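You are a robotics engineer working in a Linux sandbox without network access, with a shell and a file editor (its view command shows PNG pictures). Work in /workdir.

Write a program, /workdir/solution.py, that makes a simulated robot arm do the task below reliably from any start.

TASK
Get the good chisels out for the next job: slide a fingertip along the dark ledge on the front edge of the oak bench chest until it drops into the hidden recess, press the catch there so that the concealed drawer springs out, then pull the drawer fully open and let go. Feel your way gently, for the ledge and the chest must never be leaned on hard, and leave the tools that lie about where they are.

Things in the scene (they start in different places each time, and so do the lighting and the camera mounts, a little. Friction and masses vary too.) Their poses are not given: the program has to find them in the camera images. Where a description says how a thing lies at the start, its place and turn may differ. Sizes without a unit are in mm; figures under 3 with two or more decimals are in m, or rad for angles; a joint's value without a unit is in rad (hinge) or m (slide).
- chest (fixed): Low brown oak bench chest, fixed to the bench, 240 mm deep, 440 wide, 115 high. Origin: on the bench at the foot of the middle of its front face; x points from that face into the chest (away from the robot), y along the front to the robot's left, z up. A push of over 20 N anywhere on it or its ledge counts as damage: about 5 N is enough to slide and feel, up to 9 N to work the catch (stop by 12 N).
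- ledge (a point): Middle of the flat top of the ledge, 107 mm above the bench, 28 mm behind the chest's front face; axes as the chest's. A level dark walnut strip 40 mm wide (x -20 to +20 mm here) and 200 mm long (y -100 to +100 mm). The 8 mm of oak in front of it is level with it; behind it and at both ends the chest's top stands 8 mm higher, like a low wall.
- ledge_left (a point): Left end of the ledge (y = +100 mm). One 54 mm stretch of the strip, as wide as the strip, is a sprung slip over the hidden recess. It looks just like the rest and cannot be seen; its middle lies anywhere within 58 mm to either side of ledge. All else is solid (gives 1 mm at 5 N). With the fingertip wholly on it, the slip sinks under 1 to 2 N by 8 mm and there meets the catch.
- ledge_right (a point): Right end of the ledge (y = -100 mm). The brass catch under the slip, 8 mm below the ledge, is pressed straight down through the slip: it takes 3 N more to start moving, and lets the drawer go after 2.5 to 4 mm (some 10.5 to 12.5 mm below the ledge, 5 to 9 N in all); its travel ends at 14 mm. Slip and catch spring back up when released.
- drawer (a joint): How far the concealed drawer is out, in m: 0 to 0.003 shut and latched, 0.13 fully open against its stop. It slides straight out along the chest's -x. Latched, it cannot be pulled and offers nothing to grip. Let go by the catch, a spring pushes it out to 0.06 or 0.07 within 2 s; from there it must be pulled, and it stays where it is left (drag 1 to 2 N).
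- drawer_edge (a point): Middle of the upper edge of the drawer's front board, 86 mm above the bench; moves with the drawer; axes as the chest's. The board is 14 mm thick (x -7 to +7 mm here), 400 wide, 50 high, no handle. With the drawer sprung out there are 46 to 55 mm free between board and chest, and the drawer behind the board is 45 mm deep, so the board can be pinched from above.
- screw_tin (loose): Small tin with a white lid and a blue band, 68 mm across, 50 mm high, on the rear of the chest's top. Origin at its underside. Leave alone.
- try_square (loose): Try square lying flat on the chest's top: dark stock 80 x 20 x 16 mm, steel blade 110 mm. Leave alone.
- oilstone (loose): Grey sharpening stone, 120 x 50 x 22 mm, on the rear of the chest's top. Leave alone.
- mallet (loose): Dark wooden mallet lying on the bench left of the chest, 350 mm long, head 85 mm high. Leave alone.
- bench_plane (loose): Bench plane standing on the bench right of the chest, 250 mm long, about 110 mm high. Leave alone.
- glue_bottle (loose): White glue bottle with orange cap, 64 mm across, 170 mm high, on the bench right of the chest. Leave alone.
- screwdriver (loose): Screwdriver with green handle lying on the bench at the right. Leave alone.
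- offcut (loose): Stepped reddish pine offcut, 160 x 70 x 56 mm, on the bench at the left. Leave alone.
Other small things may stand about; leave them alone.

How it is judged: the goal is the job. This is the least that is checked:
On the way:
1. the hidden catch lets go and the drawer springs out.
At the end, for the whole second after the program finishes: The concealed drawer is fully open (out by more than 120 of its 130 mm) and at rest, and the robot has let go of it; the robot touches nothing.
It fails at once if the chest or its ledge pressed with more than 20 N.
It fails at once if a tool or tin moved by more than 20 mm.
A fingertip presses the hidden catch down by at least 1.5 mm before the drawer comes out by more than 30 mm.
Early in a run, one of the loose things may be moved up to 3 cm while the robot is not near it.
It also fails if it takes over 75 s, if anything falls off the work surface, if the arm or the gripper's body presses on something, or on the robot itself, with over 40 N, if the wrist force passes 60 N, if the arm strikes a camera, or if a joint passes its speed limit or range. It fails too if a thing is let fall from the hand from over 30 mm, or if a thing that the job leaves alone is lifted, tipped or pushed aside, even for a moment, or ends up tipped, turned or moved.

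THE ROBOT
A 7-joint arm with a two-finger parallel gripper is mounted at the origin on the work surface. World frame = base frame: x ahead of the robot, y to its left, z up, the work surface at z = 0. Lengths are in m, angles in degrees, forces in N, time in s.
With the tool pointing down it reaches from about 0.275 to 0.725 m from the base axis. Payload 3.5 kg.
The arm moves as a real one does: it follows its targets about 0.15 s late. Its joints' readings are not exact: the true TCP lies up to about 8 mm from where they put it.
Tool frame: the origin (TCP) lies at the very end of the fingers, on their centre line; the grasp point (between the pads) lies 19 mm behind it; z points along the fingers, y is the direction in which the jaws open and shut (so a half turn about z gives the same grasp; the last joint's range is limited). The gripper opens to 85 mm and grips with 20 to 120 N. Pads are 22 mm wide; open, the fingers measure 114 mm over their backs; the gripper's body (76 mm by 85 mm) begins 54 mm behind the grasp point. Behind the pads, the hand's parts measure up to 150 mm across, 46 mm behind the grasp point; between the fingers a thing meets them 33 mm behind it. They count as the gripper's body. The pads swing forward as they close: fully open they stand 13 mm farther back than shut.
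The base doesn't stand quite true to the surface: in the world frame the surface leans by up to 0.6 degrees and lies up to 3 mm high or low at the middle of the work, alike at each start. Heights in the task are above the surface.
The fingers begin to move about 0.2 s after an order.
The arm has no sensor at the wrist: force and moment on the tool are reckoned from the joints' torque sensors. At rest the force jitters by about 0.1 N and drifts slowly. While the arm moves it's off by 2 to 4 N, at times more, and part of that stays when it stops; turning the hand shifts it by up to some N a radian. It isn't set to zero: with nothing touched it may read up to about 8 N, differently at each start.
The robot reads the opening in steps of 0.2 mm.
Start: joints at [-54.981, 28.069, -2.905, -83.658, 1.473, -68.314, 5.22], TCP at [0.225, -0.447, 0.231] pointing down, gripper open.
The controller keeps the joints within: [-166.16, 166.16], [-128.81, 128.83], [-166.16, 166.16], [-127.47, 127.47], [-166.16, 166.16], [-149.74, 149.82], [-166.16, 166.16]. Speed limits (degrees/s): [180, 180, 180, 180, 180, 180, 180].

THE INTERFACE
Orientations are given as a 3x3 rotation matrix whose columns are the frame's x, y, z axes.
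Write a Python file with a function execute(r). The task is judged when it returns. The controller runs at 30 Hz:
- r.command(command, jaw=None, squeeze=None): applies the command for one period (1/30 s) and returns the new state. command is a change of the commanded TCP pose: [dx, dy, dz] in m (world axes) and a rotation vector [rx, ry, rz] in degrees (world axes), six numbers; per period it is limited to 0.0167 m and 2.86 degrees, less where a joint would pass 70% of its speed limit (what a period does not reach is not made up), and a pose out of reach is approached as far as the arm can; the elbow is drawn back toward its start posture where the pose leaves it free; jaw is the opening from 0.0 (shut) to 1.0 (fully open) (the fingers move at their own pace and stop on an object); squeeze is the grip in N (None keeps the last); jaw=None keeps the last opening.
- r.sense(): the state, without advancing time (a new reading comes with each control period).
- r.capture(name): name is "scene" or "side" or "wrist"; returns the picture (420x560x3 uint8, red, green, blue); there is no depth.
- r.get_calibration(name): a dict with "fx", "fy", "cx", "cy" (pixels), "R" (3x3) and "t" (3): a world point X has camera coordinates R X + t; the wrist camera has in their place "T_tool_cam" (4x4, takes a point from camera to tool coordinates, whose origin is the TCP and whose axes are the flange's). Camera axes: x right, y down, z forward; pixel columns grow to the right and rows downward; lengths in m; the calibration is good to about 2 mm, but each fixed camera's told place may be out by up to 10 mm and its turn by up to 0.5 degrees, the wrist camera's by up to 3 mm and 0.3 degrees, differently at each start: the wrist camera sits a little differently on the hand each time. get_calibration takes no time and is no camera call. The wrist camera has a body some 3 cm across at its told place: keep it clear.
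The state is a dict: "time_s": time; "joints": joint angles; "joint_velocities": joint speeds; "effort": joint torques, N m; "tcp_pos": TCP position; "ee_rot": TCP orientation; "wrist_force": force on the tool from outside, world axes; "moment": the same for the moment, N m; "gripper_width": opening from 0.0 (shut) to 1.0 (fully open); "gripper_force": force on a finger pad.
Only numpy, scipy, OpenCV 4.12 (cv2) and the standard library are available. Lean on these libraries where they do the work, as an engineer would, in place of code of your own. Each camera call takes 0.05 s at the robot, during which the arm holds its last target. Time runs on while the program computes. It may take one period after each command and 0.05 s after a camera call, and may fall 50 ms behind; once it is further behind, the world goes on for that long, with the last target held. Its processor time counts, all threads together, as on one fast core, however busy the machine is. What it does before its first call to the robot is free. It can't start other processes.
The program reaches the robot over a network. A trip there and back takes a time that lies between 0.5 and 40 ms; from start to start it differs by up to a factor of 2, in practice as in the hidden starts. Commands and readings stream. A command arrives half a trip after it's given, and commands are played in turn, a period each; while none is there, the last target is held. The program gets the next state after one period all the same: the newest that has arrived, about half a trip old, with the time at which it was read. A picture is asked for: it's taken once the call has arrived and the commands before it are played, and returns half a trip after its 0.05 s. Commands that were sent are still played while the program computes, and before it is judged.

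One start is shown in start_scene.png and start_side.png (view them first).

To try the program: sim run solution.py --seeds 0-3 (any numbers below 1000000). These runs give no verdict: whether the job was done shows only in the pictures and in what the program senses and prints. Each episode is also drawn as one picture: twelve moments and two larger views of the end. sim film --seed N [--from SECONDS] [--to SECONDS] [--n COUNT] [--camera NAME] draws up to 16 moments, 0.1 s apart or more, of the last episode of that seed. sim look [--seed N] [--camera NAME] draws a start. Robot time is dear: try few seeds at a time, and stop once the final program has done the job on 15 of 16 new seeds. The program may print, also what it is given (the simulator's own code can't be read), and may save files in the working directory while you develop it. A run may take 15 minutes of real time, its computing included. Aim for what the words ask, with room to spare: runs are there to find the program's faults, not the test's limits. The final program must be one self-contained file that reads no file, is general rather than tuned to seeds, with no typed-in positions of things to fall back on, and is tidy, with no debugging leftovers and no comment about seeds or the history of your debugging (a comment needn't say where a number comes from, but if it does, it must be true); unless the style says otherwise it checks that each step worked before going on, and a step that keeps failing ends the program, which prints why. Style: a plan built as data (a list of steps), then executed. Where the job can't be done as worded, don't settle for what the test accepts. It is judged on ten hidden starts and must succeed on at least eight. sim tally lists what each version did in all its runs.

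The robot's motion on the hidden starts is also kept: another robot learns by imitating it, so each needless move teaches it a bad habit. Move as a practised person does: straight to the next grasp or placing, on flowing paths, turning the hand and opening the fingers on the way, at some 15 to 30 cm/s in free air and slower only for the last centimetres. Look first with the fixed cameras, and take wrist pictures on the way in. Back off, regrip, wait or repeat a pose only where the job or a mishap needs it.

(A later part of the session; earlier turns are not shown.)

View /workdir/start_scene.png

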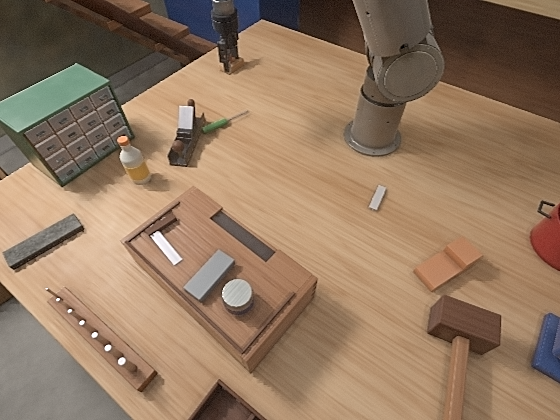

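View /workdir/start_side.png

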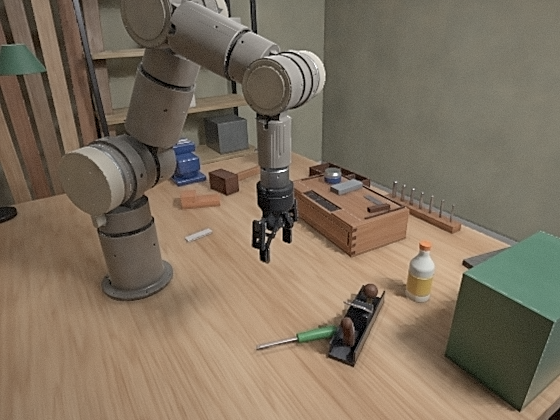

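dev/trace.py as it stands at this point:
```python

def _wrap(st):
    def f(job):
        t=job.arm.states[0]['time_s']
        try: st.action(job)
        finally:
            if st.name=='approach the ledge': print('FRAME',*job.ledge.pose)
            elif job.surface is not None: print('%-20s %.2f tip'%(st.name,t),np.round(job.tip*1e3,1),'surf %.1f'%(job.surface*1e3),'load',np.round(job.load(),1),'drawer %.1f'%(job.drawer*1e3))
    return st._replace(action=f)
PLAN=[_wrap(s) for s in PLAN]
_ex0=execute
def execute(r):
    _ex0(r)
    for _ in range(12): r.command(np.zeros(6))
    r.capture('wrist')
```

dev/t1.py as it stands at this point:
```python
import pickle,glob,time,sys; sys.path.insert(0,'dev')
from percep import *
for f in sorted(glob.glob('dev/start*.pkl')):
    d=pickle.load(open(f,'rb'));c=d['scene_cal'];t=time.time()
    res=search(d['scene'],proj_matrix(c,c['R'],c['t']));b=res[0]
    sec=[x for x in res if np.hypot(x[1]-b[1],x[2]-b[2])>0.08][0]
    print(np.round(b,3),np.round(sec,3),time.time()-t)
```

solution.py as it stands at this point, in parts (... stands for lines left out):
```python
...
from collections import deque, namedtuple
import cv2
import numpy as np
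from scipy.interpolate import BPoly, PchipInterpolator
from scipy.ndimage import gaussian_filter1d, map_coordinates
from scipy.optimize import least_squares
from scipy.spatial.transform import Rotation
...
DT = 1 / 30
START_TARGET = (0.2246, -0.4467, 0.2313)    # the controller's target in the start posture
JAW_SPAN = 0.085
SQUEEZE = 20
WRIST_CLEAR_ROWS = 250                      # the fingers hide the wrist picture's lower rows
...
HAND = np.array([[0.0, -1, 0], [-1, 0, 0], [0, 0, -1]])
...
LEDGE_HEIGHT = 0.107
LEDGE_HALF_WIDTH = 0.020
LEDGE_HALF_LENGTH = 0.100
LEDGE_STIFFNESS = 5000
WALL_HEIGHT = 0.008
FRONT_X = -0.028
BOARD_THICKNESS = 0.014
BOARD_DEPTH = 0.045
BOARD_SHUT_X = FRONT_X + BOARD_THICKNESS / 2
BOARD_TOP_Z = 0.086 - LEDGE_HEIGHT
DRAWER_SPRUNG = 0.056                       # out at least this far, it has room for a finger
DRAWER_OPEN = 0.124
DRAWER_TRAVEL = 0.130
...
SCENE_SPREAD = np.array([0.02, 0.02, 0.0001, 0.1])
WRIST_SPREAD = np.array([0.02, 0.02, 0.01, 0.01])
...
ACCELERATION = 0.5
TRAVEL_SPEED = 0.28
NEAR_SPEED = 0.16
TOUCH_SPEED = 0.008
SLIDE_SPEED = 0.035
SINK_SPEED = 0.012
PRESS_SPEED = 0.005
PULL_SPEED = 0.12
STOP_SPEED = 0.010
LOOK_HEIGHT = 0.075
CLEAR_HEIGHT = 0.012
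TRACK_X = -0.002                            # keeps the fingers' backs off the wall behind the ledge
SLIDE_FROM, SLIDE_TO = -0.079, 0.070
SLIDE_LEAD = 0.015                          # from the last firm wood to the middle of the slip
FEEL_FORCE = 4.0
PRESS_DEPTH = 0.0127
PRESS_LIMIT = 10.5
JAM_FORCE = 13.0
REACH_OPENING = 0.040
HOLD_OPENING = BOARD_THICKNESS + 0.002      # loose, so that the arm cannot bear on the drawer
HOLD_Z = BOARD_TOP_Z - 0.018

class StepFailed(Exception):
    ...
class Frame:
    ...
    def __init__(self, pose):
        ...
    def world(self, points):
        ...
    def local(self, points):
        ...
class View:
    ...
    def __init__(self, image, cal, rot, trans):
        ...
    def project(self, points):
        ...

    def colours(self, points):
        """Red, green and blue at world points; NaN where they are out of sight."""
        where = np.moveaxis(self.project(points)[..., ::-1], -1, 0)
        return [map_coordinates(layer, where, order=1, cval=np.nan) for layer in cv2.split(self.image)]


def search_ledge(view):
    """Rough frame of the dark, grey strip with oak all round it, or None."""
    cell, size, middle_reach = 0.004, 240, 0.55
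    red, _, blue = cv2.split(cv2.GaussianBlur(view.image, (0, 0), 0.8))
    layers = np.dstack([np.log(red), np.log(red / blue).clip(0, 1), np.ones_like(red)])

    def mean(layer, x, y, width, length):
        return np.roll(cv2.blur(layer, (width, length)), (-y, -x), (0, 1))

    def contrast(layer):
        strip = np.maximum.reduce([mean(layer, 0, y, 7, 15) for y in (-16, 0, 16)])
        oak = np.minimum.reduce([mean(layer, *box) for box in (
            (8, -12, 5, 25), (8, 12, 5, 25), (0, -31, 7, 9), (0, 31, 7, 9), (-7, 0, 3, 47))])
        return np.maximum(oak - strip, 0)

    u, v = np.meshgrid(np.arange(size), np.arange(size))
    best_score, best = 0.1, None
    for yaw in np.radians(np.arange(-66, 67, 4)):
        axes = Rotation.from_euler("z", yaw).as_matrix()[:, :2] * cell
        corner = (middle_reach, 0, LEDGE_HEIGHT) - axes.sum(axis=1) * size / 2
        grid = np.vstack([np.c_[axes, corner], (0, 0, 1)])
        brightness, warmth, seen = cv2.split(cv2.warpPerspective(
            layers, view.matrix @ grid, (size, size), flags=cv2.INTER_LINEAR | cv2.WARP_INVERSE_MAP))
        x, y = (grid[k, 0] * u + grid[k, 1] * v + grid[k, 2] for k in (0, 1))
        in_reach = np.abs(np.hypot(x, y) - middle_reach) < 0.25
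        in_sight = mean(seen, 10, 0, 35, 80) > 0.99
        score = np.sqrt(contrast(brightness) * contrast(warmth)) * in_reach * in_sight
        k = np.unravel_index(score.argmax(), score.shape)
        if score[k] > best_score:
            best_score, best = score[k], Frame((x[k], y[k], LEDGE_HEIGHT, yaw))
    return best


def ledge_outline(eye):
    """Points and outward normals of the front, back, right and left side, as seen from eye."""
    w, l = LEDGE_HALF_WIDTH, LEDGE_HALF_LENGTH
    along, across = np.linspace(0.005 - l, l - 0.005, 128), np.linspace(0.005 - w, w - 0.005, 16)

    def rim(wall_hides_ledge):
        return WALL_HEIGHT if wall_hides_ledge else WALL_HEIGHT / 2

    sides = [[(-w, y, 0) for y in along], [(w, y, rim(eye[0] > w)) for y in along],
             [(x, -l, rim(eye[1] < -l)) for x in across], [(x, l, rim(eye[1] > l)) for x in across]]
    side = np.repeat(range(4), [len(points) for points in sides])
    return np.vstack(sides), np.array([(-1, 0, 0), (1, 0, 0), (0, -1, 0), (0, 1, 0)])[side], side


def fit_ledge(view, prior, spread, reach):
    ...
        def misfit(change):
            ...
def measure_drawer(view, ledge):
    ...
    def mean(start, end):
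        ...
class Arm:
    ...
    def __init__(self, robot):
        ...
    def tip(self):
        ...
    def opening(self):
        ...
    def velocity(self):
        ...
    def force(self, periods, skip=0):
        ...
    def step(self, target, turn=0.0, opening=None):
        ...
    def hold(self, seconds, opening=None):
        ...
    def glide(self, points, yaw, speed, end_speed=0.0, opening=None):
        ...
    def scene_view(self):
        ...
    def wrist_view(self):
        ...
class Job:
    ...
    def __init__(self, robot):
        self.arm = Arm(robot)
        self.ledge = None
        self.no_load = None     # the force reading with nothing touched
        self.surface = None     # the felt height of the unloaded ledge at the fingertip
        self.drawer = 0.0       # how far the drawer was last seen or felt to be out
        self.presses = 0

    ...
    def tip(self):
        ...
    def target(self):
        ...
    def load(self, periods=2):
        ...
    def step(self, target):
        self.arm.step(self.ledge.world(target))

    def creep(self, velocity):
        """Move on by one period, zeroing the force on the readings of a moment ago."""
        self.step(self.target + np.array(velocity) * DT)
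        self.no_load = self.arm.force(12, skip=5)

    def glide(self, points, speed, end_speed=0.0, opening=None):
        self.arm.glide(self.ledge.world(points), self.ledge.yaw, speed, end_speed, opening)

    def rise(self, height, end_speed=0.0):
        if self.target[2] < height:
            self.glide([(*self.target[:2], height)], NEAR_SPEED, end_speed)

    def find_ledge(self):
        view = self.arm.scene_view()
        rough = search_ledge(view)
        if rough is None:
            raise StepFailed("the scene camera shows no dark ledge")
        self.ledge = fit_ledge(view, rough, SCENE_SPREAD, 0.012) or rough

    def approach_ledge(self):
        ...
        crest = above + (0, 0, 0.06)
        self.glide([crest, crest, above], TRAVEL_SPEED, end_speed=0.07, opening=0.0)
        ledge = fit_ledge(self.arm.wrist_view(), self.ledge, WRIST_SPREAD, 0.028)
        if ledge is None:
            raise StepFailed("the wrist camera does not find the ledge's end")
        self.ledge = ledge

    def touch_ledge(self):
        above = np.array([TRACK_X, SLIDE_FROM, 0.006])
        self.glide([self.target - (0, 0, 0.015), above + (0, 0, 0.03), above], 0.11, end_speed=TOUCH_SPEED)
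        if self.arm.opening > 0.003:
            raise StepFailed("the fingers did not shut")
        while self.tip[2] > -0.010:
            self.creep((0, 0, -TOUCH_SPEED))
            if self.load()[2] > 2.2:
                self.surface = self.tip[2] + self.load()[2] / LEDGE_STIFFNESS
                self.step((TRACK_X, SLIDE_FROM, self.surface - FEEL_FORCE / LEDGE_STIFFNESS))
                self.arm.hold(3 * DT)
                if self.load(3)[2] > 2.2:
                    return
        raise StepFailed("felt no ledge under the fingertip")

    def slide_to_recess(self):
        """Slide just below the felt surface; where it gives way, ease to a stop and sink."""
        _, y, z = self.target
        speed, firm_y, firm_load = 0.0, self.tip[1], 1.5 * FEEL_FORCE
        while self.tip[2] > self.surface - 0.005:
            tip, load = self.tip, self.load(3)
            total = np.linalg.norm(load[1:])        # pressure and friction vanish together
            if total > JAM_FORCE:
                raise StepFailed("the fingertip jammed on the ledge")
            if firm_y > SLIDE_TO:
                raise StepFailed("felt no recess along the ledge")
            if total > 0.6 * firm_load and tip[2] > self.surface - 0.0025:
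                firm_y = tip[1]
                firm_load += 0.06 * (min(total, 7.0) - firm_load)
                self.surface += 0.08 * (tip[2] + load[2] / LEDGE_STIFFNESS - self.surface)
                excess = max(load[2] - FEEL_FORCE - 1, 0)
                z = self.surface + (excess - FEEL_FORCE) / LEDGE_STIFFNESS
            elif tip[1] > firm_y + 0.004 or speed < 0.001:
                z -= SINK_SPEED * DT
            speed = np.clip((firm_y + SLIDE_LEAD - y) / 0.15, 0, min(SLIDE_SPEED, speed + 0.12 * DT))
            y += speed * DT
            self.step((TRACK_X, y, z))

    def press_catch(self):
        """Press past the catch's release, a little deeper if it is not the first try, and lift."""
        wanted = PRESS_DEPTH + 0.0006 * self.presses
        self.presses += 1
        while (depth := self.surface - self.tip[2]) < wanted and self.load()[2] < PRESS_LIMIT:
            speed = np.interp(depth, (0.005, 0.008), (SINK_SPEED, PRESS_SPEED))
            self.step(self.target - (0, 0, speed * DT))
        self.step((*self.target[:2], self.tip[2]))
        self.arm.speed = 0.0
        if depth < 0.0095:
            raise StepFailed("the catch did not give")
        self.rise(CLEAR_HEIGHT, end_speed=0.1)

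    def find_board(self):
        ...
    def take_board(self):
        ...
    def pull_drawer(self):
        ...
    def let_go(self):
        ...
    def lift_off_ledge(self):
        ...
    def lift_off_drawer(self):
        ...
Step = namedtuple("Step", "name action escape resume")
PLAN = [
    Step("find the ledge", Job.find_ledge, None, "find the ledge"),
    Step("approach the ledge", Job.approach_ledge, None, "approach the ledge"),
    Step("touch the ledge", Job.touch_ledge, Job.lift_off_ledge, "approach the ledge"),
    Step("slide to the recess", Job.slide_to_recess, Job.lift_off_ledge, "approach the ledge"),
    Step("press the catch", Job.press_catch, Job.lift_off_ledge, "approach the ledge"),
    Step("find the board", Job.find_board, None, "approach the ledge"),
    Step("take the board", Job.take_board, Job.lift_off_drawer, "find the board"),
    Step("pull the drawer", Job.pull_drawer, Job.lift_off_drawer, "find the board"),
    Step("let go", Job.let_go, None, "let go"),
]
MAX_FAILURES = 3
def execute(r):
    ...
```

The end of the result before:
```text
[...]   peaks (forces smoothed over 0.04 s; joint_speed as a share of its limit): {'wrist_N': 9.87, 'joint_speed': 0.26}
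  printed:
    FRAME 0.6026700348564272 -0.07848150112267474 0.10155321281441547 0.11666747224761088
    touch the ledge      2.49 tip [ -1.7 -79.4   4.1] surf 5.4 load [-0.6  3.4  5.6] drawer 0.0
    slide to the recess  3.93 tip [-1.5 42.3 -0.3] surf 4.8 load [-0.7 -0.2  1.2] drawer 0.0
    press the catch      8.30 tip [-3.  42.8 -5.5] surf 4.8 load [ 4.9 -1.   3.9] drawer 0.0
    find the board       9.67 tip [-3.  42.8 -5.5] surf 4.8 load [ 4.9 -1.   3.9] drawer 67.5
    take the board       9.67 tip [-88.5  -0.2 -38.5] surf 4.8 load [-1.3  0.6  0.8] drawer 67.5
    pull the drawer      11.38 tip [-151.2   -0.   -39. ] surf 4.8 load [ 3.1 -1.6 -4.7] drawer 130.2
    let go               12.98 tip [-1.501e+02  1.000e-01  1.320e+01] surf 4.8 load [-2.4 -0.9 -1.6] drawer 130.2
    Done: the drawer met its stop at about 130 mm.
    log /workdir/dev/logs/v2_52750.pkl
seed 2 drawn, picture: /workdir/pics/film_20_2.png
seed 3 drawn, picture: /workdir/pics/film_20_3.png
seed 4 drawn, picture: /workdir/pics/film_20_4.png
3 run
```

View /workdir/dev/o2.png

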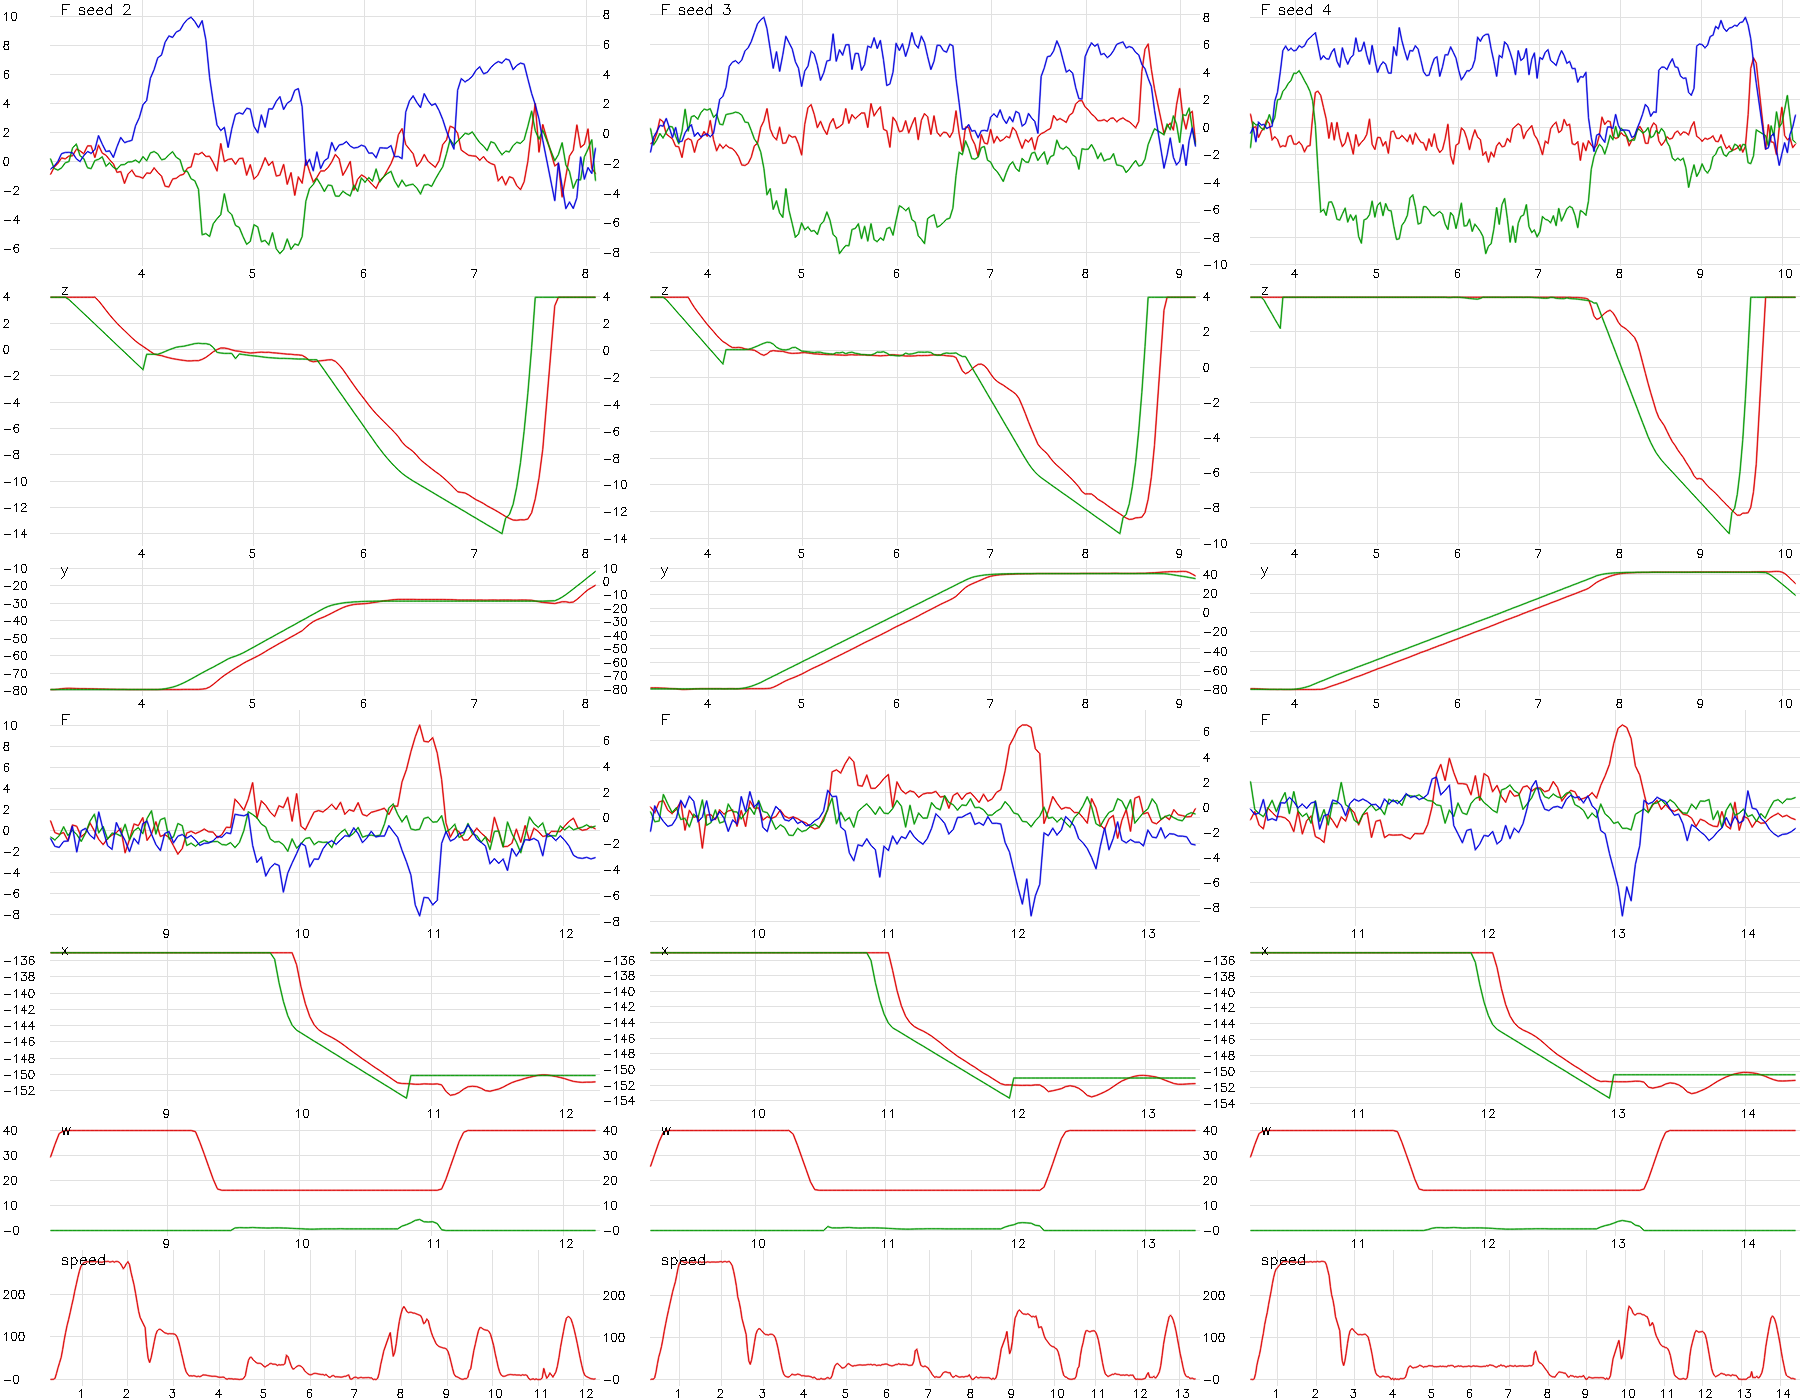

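```bash
cd /workdir; python3 - <<'E'
s=open('solution.py').read()
def rep(a,b):
    global s
    assert s.count(a)==1,a
    s=s.replace(a,b)
rep("else WALL_HEIGHT / 2","else WALL_HEIGHT / 3")
rep("""        self.surface = None     # the felt height of the unloaded ledge at the fingertip
""","")
rep("""    def glide(self, points, speed, end_speed=0.0, opening=None):
        self.arm.glide""","""    def felt_surface(self):
        \"\"\"Height that the wood under the fingertip has when it is not loaded.\"\"\"
        return self.tip[2] + self.load()[2] / LEDGE_STIFFNESS

    def shift_ledge(self, height):
        self.ledge = Frame(self.ledge.pose + (0, 0, height, 0))

    def glide(self, points, speed, end_speed=0.0, opening=None):
        self.arm.glide""")
a=s.index("    def touch_ledge(");b=s.index("    def press_catch(")
s=s[:a]+'''    def touch_ledge(self):
        """Come down, slowly from above both the seen and the stated height of the ledge."""
        highest = max(0.0, LEDGE_HEIGHT - self.ledge.origin[2])
        above = np.array([TRACK_X, SLIDE_FROM, highest + 0.008])
        self.glide([self.target - (0, 0, 0.015), above + (0, 0, 0.03), above], 0.11, end_speed=2 * TOUCH_SPEED)
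        if self.arm.opening > 0.003:
            raise StepFailed("the fingers did not shut")
        while self.tip[2] > -0.012:
            speed = np.interp(self.target[2] - highest, (0.002, 0.006), (TOUCH_SPEED, 2 * TOUCH_SPEED))
            self.creep((0, 0, -speed))
            if self.load()[2] > TOUCH_FORCE:
                self.step((TRACK_X, SLIDE_FROM, self.felt_surface() - FEEL_FORCE / LEDGE_STIFFNESS))
                self.arm.hold(2 * DT)
                if self.load()[2] > TOUCH_FORCE:
                    self.shift_ledge(self.felt_surface())
                    return
        raise StepFailed("felt no ledge under the fingertip")

    def slide_to_recess(self):
        """Slide just below the felt surface; where it gives way, ease to a stop and sink."""
        _, y, z = self.target
        speed, surface, firm_y, firm_load = 0.0, 0.0, self.tip[1], 1.5 * FEEL_FORCE
        while self.tip[2] > surface - 0.005:
            tip, load = self.tip, self.load(3)
            total = np.linalg.norm(load[1:])        # pressure and friction vanish together
            if total > JAM_FORCE:
                raise StepFailed("the fingertip jammed on the ledge")
            if firm_y > SLIDE_TO:
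                raise StepFailed("felt no recess along the ledge")
            if total > 0.6 * firm_load and tip[2] > surface - 0.0025:
                firm_y = tip[1]
                firm_load += 0.06 * (min(total, 7.0) - firm_load)
                surface += 0.08 * (self.felt_surface() - surface)
                excess = max(load[2] - FEEL_FORCE - 1, 0)
                z = surface + (excess - FEEL_FORCE) / LEDGE_STIFFNESS
            elif tip[1] > firm_y + 0.004 or speed < 0.001:
                z -= SINK_SPEED * DT
            speed = np.clip((firm_y + SLIDE_LEAD - y) / 0.15, 0, min(SLIDE_SPEED, speed + 0.12 * DT))
            y += speed * DT
            self.step((TRACK_X, y, z))
        self.shift_ledge(surface)

'''+s[b:]
rep("(depth := self.surface - self.tip[2])","(depth := -self.tip[2])")
rep("FEEL_FORCE = 4.0\n","TOUCH_FORCE = 2.2\nFEEL_FORCE = 4.0\n")
open('solution.py','w').write(s)
t=open('dev/trace.py').read()
t=t.replace("elif job.surface is not None","elif job.no_load is not None").replace("'surf %.1f'%(job.surface*1e3)","'z %.1f'%(job.ledge.origin[2]*1e3)")
open('dev/trace.py','w').write(t)
E
cat > dev/grab2.py <<'E'
import pickle
def execute(r):
    c=r.get_calibration('scene')
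    pickle.dump(dict(scene=r.capture('scene'),scene_cal=c),open('/workdir/dev/start_%d.pkl'%(int(abs(c['t'][0])*1e7)%100000),'wb'))
E
sim run dev/grab2.py --seeds 100-123 >/dev/null
cat > dev/t5.py <<'E'
import pickle,glob,sys,re; sys.path[:0]=['dev','.']
import numpy as np,cv2
src=open('solution.py').read().replace("            best_score, best = score[k], Frame(","            SC[0]=score[k]; best_score, best = score[k], Frame(")
SC=[0];exec(src)
T=[]
for f in sorted(glob.glob('dev/start*.pkl')):
    d=pickle.load(open(f,'rb'));c=d['scene_cal'];v=View(d['scene'],c,c['R'],c['t'])
    R=search_ledge(v);L=fit_ledge(v,R,SCENE_SPREAD,.012)
    print('%.2f'%SC[0],L is not None, np.round(L.origin,3),'r %.3f yaw %.0f rel %.0f'%(np.hypot(*L.origin[:2]),np.degrees(L.yaw),np.degrees(L.yaw-np.arctan2(L.origin[1],L.origin[0]))))
    s=.0015;A=np.vstack([np.c_[-L.rot[:,1]*s,-L.rot[:,0]*s,L.world([.2,.24,0])],[0,0,1]])
    im=cv2.warpPerspective(d['scene'][:,:,::-1],v.matrix@A,(320,200),flags=cv2.INTER_CUBIC|cv2.WARP_INVERSE_MAP)
    cv2.rectangle(im,(93,120),(227,147),(0,255,0));T.append(im)
T+= [T[0]*0]*(-len(T)%5)
cv2.imwrite('dev/o.png',np.vstack([np.hstack(T[i:i+5]) for i in range(0,len(T),5)]))
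E
python3 dev/t5.py
```

View /workdir/dev/o.png

```text
0.42 True [ 0.556 -0.084  0.107] r 0.562 yaw -42 rel -33
0.34 True [ 0.63  -0.112  0.107] r 0.640 yaw 2 rel 12
0.37 True [ 0.684 -0.005  0.107] r 0.684 yaw 21 rel 21
0.29 True [ 0.596 -0.009  0.107] r 0.596 yaw 12 rel 13
0.35 True [0.516 0.166 0.107] r 0.542 yaw -15 rel -33
0.29 True [0.559 0.032 0.107] r 0.560 yaw -1 rel -4
0.31 True [ 0.598 -0.072  0.107] r 0.602 yaw 6 rel 13
0.33 True [0.623 0.046 0.107] r 0.625 yaw 9 rel 5
0.33 True [0.671 0.062 0.107] r 0.673 yaw 27 rel 21
0.42 True [0.528 0.021 0.107] r 0.528 yaw -25 rel -27
0.28 True [ 0.586 -0.016  0.107] r 0.586 yaw -12 rel -11
0.39 True [ 0.69  -0.094  0.107] r 0.696 yaw 0 rel 8
0.27 True [0.531 0.005 0.107] r 0.531 yaw 3 rel 3
0.41 True [0.54  0.026 0.107] r 0.541 yaw -13 rel -15
0.28 True [ 0.545 -0.051  0.107] r 0.547 yaw 6 rel 11
0.42 True [0.535 0.059 0.107] r 0.538 yaw -27 rel -33
0.19 True [ 0.504 -0.08   0.107] r 0.510 yaw -3 rel 6
0.43 True [ 0.628 -0.048  0.107] r 0.630 yaw -18 rel -14
0.40 True [0.596 0.037 0.107] r 0.597 yaw 28 rel 24
0.39 True [ 0.668 -0.066  0.107] r 0.672 yaw -7 rel -1
0.44 True [0.671 0.018 0.107] r 0.672 yaw -5 rel -7
0.31 True [ 0.516 -0.098  0.107] r 0.525 yaw -3 rel 8
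0.24 True [0.518 0.073 0.107] r 0.523 yaw 14 rel 6
0.35 True [0.539 0.121 0.107] r 0.553 yaw 22 rel 10
Traceback (most recent call last):
  File "/workdir/dev/t5.py", line 9, in <module>
    print('%.2f'%SC[0],L is not None, np.round(L.origin,3),'r %.3f yaw %.0f rel %.0f'%(np.hypot(*L.origin[:2]),np.degrees(L.yaw),np.degrees(L.yaw-np.arctan2(L.origin[1],L.origin[0]))))
                                               ^^^^^^^^
AttributeError: 'NoneType' object has no attribute 'origin'
```

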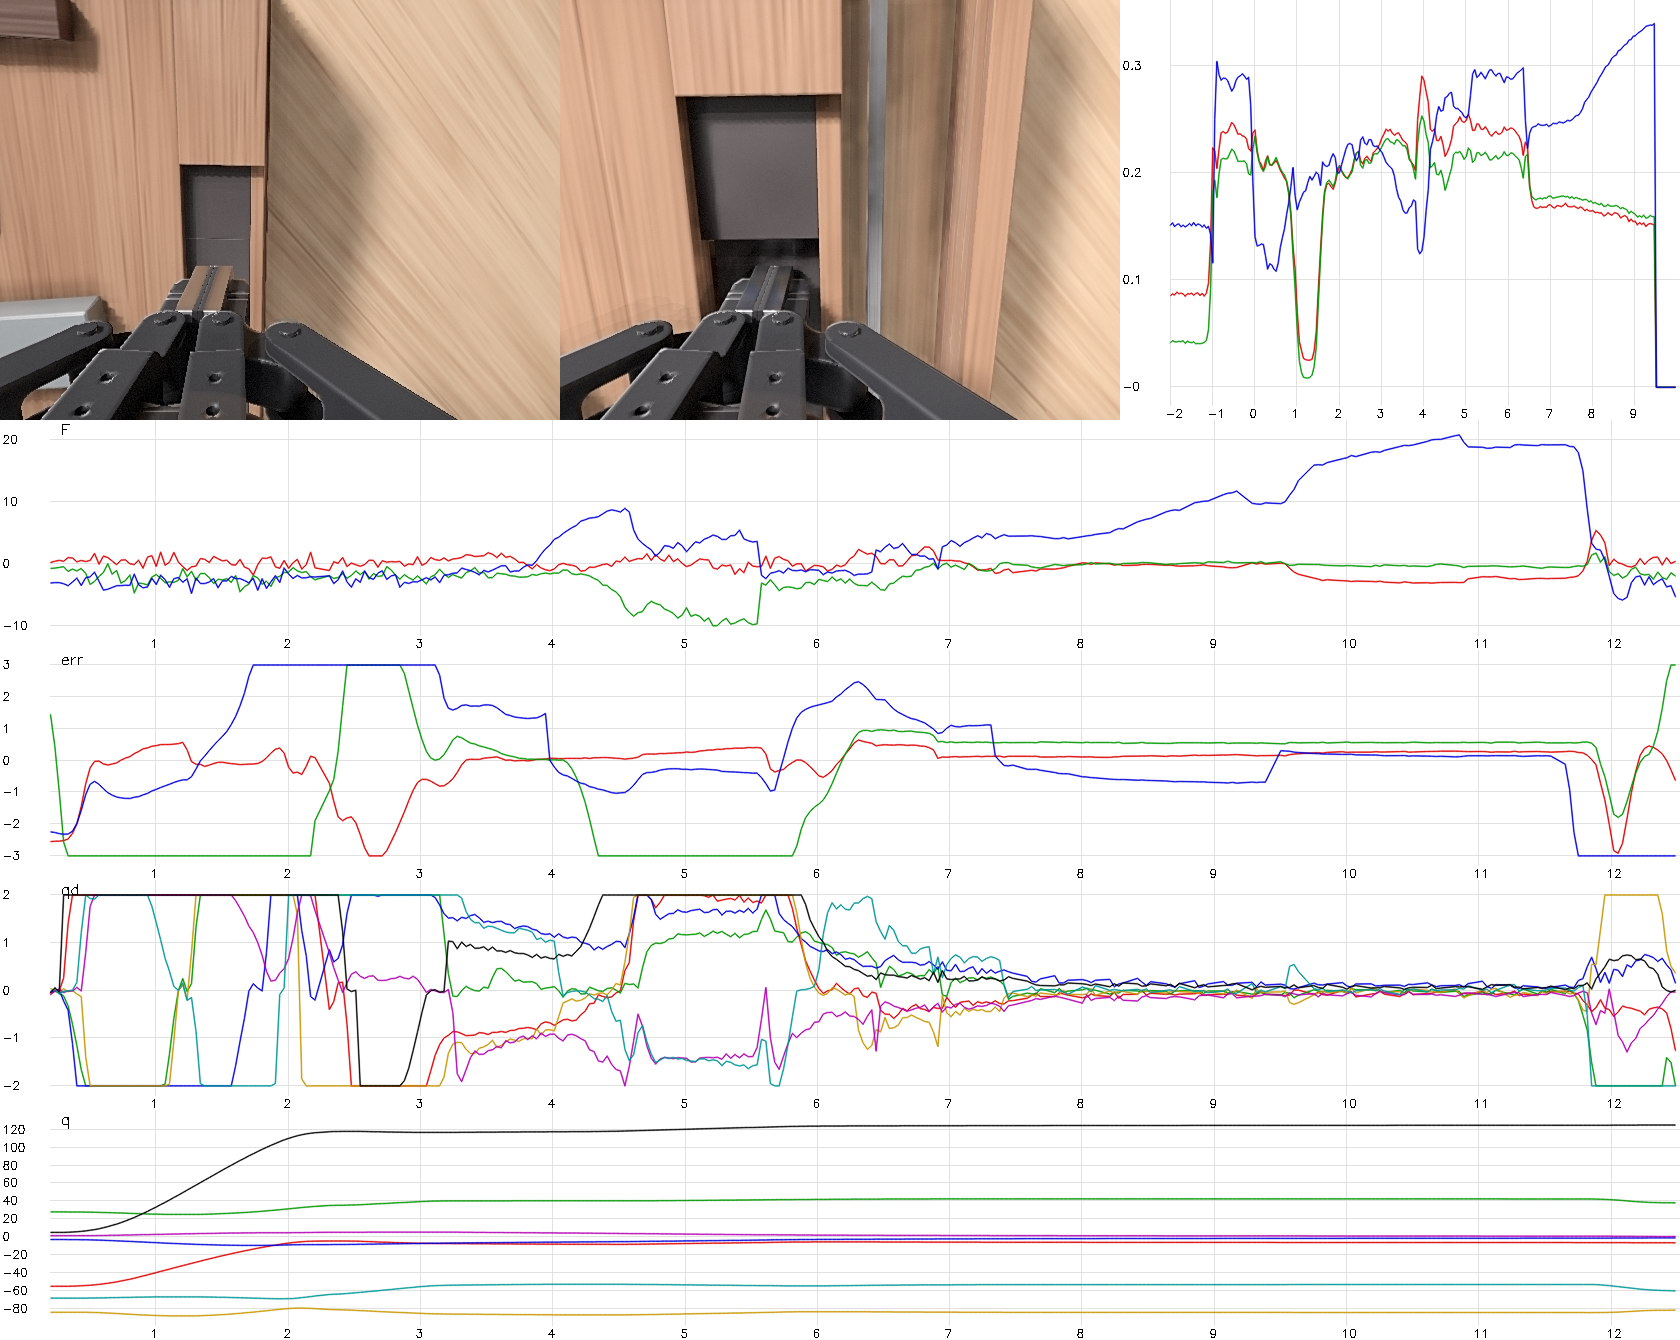

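```bash
cd /workdir; sed -i 's/^    print(.%.2f.%SC\[0\],L is not None,/    ok=L is not None;L=L or R\n    print(f,"%.2f"%SC[0],ok,/' dev/t5.py; python3 dev/t5.py | tail -9
```

View /workdir/dev/o.png

```text
dev/start_69010.pkl 0.35 True [0.539 0.121 0.107] r 0.553 yaw 22 rel 10
dev/start_6931.pkl 0.11 False [ 0.422 -0.443  0.107] r 0.612 yaw -38 rel 8
dev/start_73909.pkl 0.45 True [0.58  0.072 0.107] r 0.584 yaw -12 rel -19
dev/start_78807.pkl 0.37 True [0.558 0.029 0.107] r 0.559 yaw 5 rel 2
dev/start_80235.pkl 0.11 True [ 0.505 -0.081  0.107] r 0.511 yaw -12 rel -3
dev/start_82812.pkl 0.35 True [0.656 0.094 0.107] r 0.663 yaw 3 rel -5
dev/start_94637.pkl 0.37 True [ 0.494 -0.013  0.107] r 0.495 yaw -12 rel -10
dev/start_97217.pkl 0.41 True [ 0.646 -0.019  0.107] r 0.646 yaw 5 rel 7
dev/start_98443.pkl 0.41 True [0.61  0.103 0.107] r 0.619 yaw -16 rel -25
```

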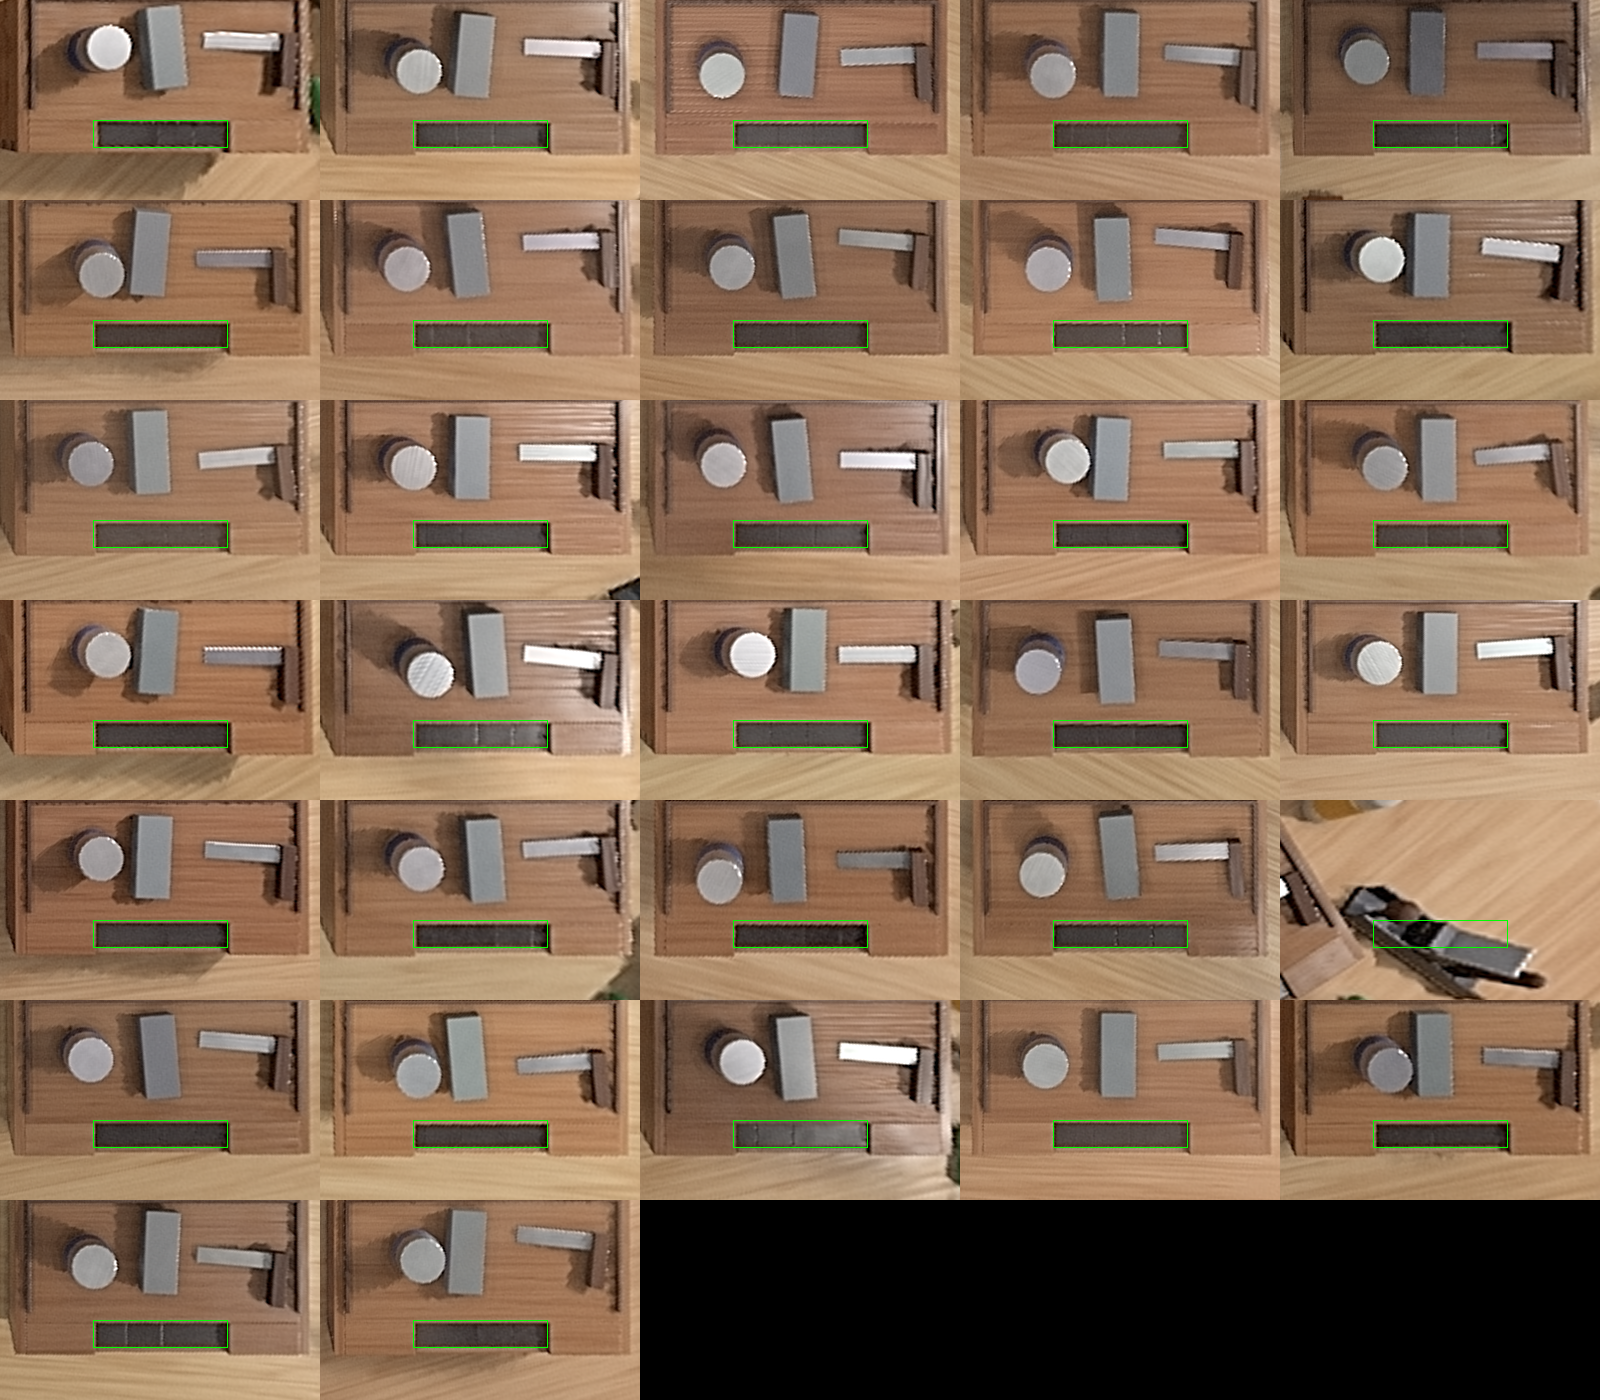

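```bash
cd /workdir; python3 - <<'E'
import pickle,cv2,numpy as np
rows=[]
for f in ('6931','80235'):
    im=pickle.load(open('dev/start_%s.pkl'%f,'rb'))['scene'];a=im.astype(np.float32)+4
    g=lambda a:cv2.cvtColor(np.clip(a,0,255).astype(np.uint8),cv2.COLOR_GRAY2BGR)
    rows.append(np.hstack([im[:,:,::-1],g((a[...,0]-a[...,2])*3),g((a[...,0]-a[...,1])*5)]))
cv2.imwrite('dev/o.png',np.vstack(rows))
E
```

View /workdir/dev/o.png

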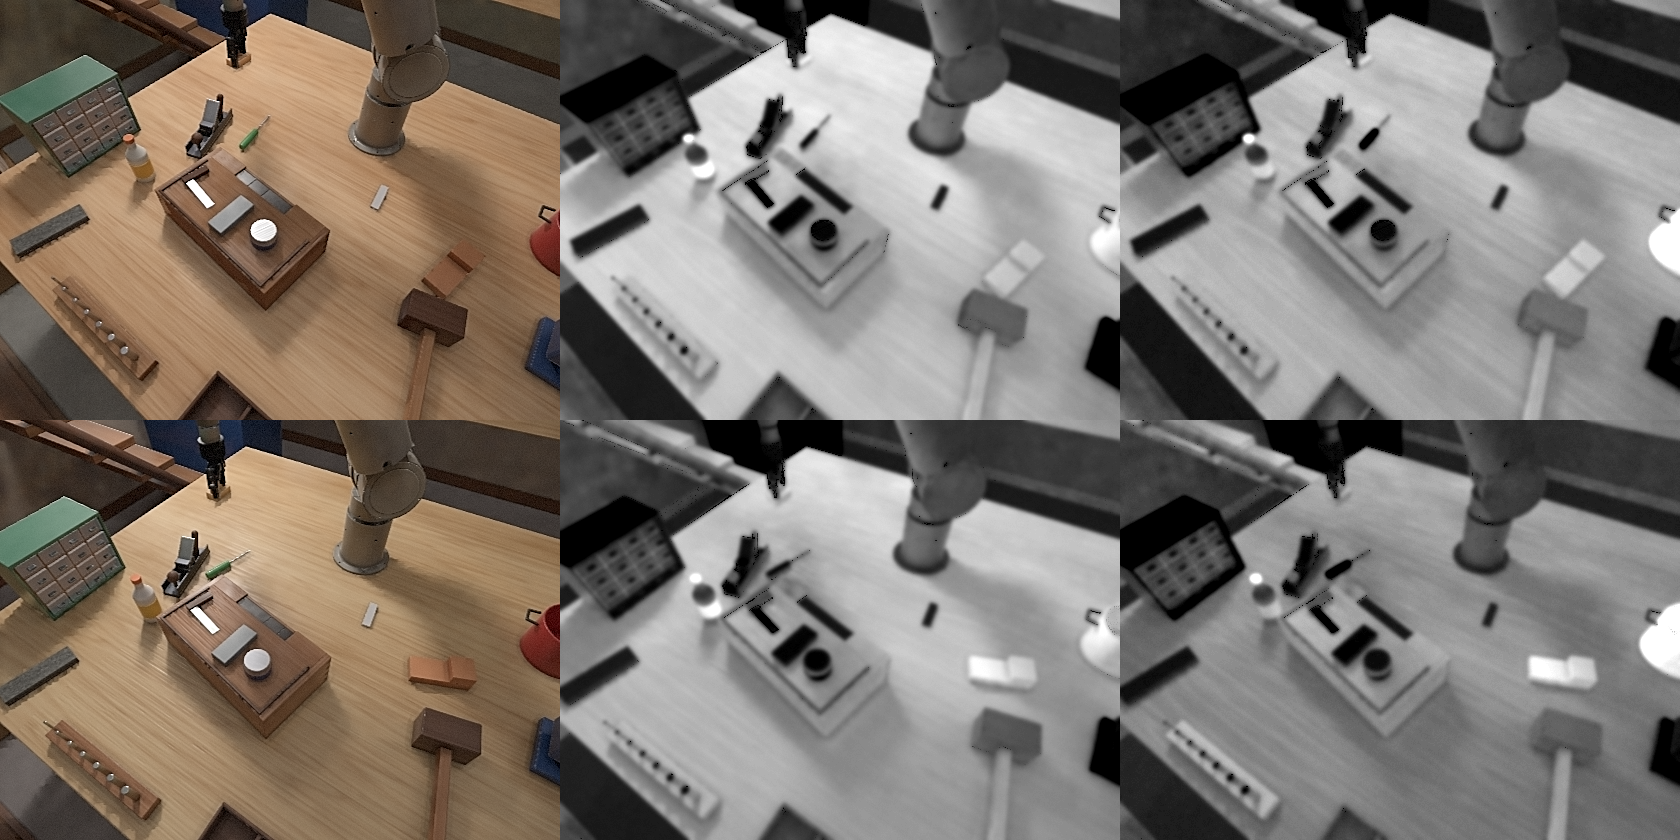

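```bash
cd /workdir; python3 - <<'E'
s=open('solution.py').read()
def rep(a,b):
    global s
    assert s.count(a)==1,a
    s=s.replace(a,b)
a=s.index("def search_ledge(");b=s.index("def ledge_outline(")
s=s[:a]+'''def search_ledge(view):
    """Rough frame of the grey strip with oak all round it, or None.

    Red minus blue tells the strip from the oak even under glare. The picture is laid flat
    at the ledge's height, turned step by step, and matched against the strip's shape.
    """
    cell, size, middle_reach = 0.004, 240, 0.55
    warmth = view.image[..., 0] - view.image[..., 2]
    ys, xs = np.mgrid[-40:41, -8:15] * cell
    strip = (np.abs(xs) < LEDGE_HALF_WIDTH) & (np.abs(ys) < LEDGE_HALF_LENGTH)
    template = cv2.GaussianBlur(1 - strip.astype(np.float32), (0, 0), 1.0)

    best_score, best = 0.7, None
    for yaw in np.radians(np.arange(-66, 67, 3)):
        axes = Rotation.from_euler("z", yaw).as_matrix()[:, :2] * cell
        corner = (middle_reach, 0, LEDGE_HEIGHT) - axes.sum(axis=1) * size / 2
        grid = np.vstack([np.c_[axes, corner], (0, 0, 1)])
        flat = cv2.warpPerspective(warmth, view.matrix @ grid, (size, size),
                                   flags=cv2.INTER_LINEAR | cv2.WARP_INVERSE_MAP, borderMode=cv2.BORDER_REPLICATE)
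        score = cv2.matchTemplate(flat, template, cv2.TM_CCOEFF_NORMED)
        rows, columns = np.indices(score.shape)
        u, v = columns - xs[0, 0] / cell, rows - ys[0, 0] / cell
        x, y = (grid[k, 0] * u + grid[k, 1] * v + grid[k, 2] for k in (0, 1))
        score[np.abs(np.hypot(x, y) - middle_reach) > 0.25] = 0
        k = np.unravel_index(score.argmax(), score.shape)
        if score[k] > best_score:
            best_score, best = score[k], Frame((x[k], y[k], LEDGE_HEIGHT, yaw))
    return best


'''+s[b:]
rep("""        if rough is None:
            raise StepFailed("the scene camera shows no dark ledge")
        self.ledge = fit_ledge(view, rough, SCENE_SPREAD, 0.012) or rough
""","""        self.ledge = rough and fit_ledge(view, rough, SCENE_SPREAD, 0.012)
        if self.ledge is None:
            raise StepFailed("the scene camera shows no dark ledge")
""")
open('solution.py','w').write(s)
E
cat > dev/t5.py <<'E'
import pickle,glob,sys,re,time; sys.path[:0]=['dev','.']
import numpy as np,cv2
src=open('solution.py').read().replace("        if score[k] > best_score:","        SC.append((score.copy(),x,y))\n        if score[k] > best_score:")
SC=[];exec(src)
T=[]
for f in sorted(glob.glob('dev/start*.pkl')):
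    d=pickle.load(open(f,'rb'));c=d['scene_cal'];v=View(d['scene'],c,c['R'],c['t']);SC.clear();t=time.time()
    R=search_ledge(v);L=fit_ledge(v,R,SCENE_SPREAD,.012);t=time.time()-t
    ok=L is not None;L=L or R
    print("best %.2f other %.2f"%(max(s.max() for s,x,y in SC),max(s[np.hypot(x-L.origin[0],y-L.origin[1])>.06].max() for s,x,y in SC)),ok,np.round(L.origin,3),np.round(R.local(L.origin)*1e3),'%.1f'%np.degrees(L.yaw-R.yaw),'%.2fs'%t)
E
python3 dev/t5.py
```

```text
best 0.97 other 0.73 True [ 0.556 -0.084  0.107] [ 0.  6. -0.] 0.1 0.18s
best 0.97 other 0.68 True [ 0.63  -0.112  0.107] [2. 4. 0.] -1.1 0.14s
best 0.98 other 0.68 True [ 0.684 -0.005  0.107] [ 4. -1. -0.] -0.4 0.14s
best 0.98 other 0.62 True [ 0.596 -0.009  0.107] [3. 1. 0.] -0.1 0.15s
best 0.97 other 0.71 True [0.516 0.166 0.107] [4. 4. 0.] -0.0 0.14s
best 0.94 other 0.68 True [0.559 0.033 0.107] [ 5.  1. -0.] -0.8 0.15s
best 0.98 other 0.67 True [ 0.598 -0.072  0.107] [4. 3. 0.] 0.5 0.14s
best 0.96 other 0.63 True [0.623 0.046 0.107] [ 4.  2. -0.] -0.2 0.14s
best 0.96 other 0.63 True [0.671 0.062 0.107] [ 4.  0. -0.] -0.4 0.14s
best 0.96 other 0.67 True [0.527 0.021 0.107] [3. 2. 0.] -1.1 0.14s
best 0.99 other 0.63 True [ 0.586 -0.016  0.107] [ 2.  0. -0.] -0.3 0.15s
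best 0.97 other 0.65 True [ 0.69  -0.094  0.107] [ 4.  2. -0.] 0.2 0.14s
best 0.92 other 0.64 True [0.531 0.005 0.107] [5. 2. 0.] 0.1 0.14s
best 0.95 other 0.65 True [0.54  0.026 0.107] [ 5.  3. -0.] -0.7 0.14s
best 0.95 other 0.73 True [ 0.545 -0.051  0.107] [ 6.  2. -0.] 0.0 0.14s
best 0.95 other 0.65 True [0.535 0.059 0.107] [ 4.  2. -0.] -0.1 0.14s
best 0.93 other 0.68 True [ 0.504 -0.08   0.107] [2. 1. 0.] -0.4 0.14s
best 0.99 other 0.67 True [ 0.628 -0.048  0.107] [ 1.  3. -0.] -0.5 0.14s
best 0.93 other 0.65 True [0.596 0.037 0.107] [6. 0. 0.] 0.5 0.14s
best 0.99 other 0.66 True [ 0.668 -0.066  0.107] [ 1.  2. -0.] -0.6 0.15s
best 0.95 other 0.72 True [0.671 0.018 0.107] [ 3.  2. -0.] 0.9 0.14s
best 0.94 other 0.64 True [ 0.516 -0.098  0.107] [ 3.  5. -0.] 0.2 0.14s
best 0.93 other 0.64 True [0.518 0.073 0.107] [ 4.  2. -0.] -1.3 0.15s
best 0.96 other 0.63 True [0.539 0.121 0.107] [ 4. -1. -0.] -1.6 0.14s
best 0.92 other 0.59 True [ 0.52  -0.112  0.107] [2. 2. 0.] -0.3 0.14s
best 0.97 other 0.62 True [0.58  0.072 0.107] [ 2.  0. -0.] 0.2 0.14s
best 0.96 other 0.66 True [0.558 0.029 0.107] [ 3. -0. -0.] -1.3 0.14s
best 0.93 other 0.64 True [ 0.505 -0.08   0.107] [5. 4. 0.] -0.3 0.13s
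best 0.98 other 0.62 True [0.656 0.094 0.107] [3. 1. 0.] 0.0 0.10s
best 0.97 other 0.70 True [ 0.494 -0.013  0.107] [ 4.  4. -0.] 0.2 0.10s
best 0.97 other 0.61 True [ 0.646 -0.019  0.107] [ 1. -1. -0.] -1.0 0.09s
best 0.97 other 0.62 True [0.61  0.103 0.107] [ 3.  4. -0.] -0.7 0.10s
```

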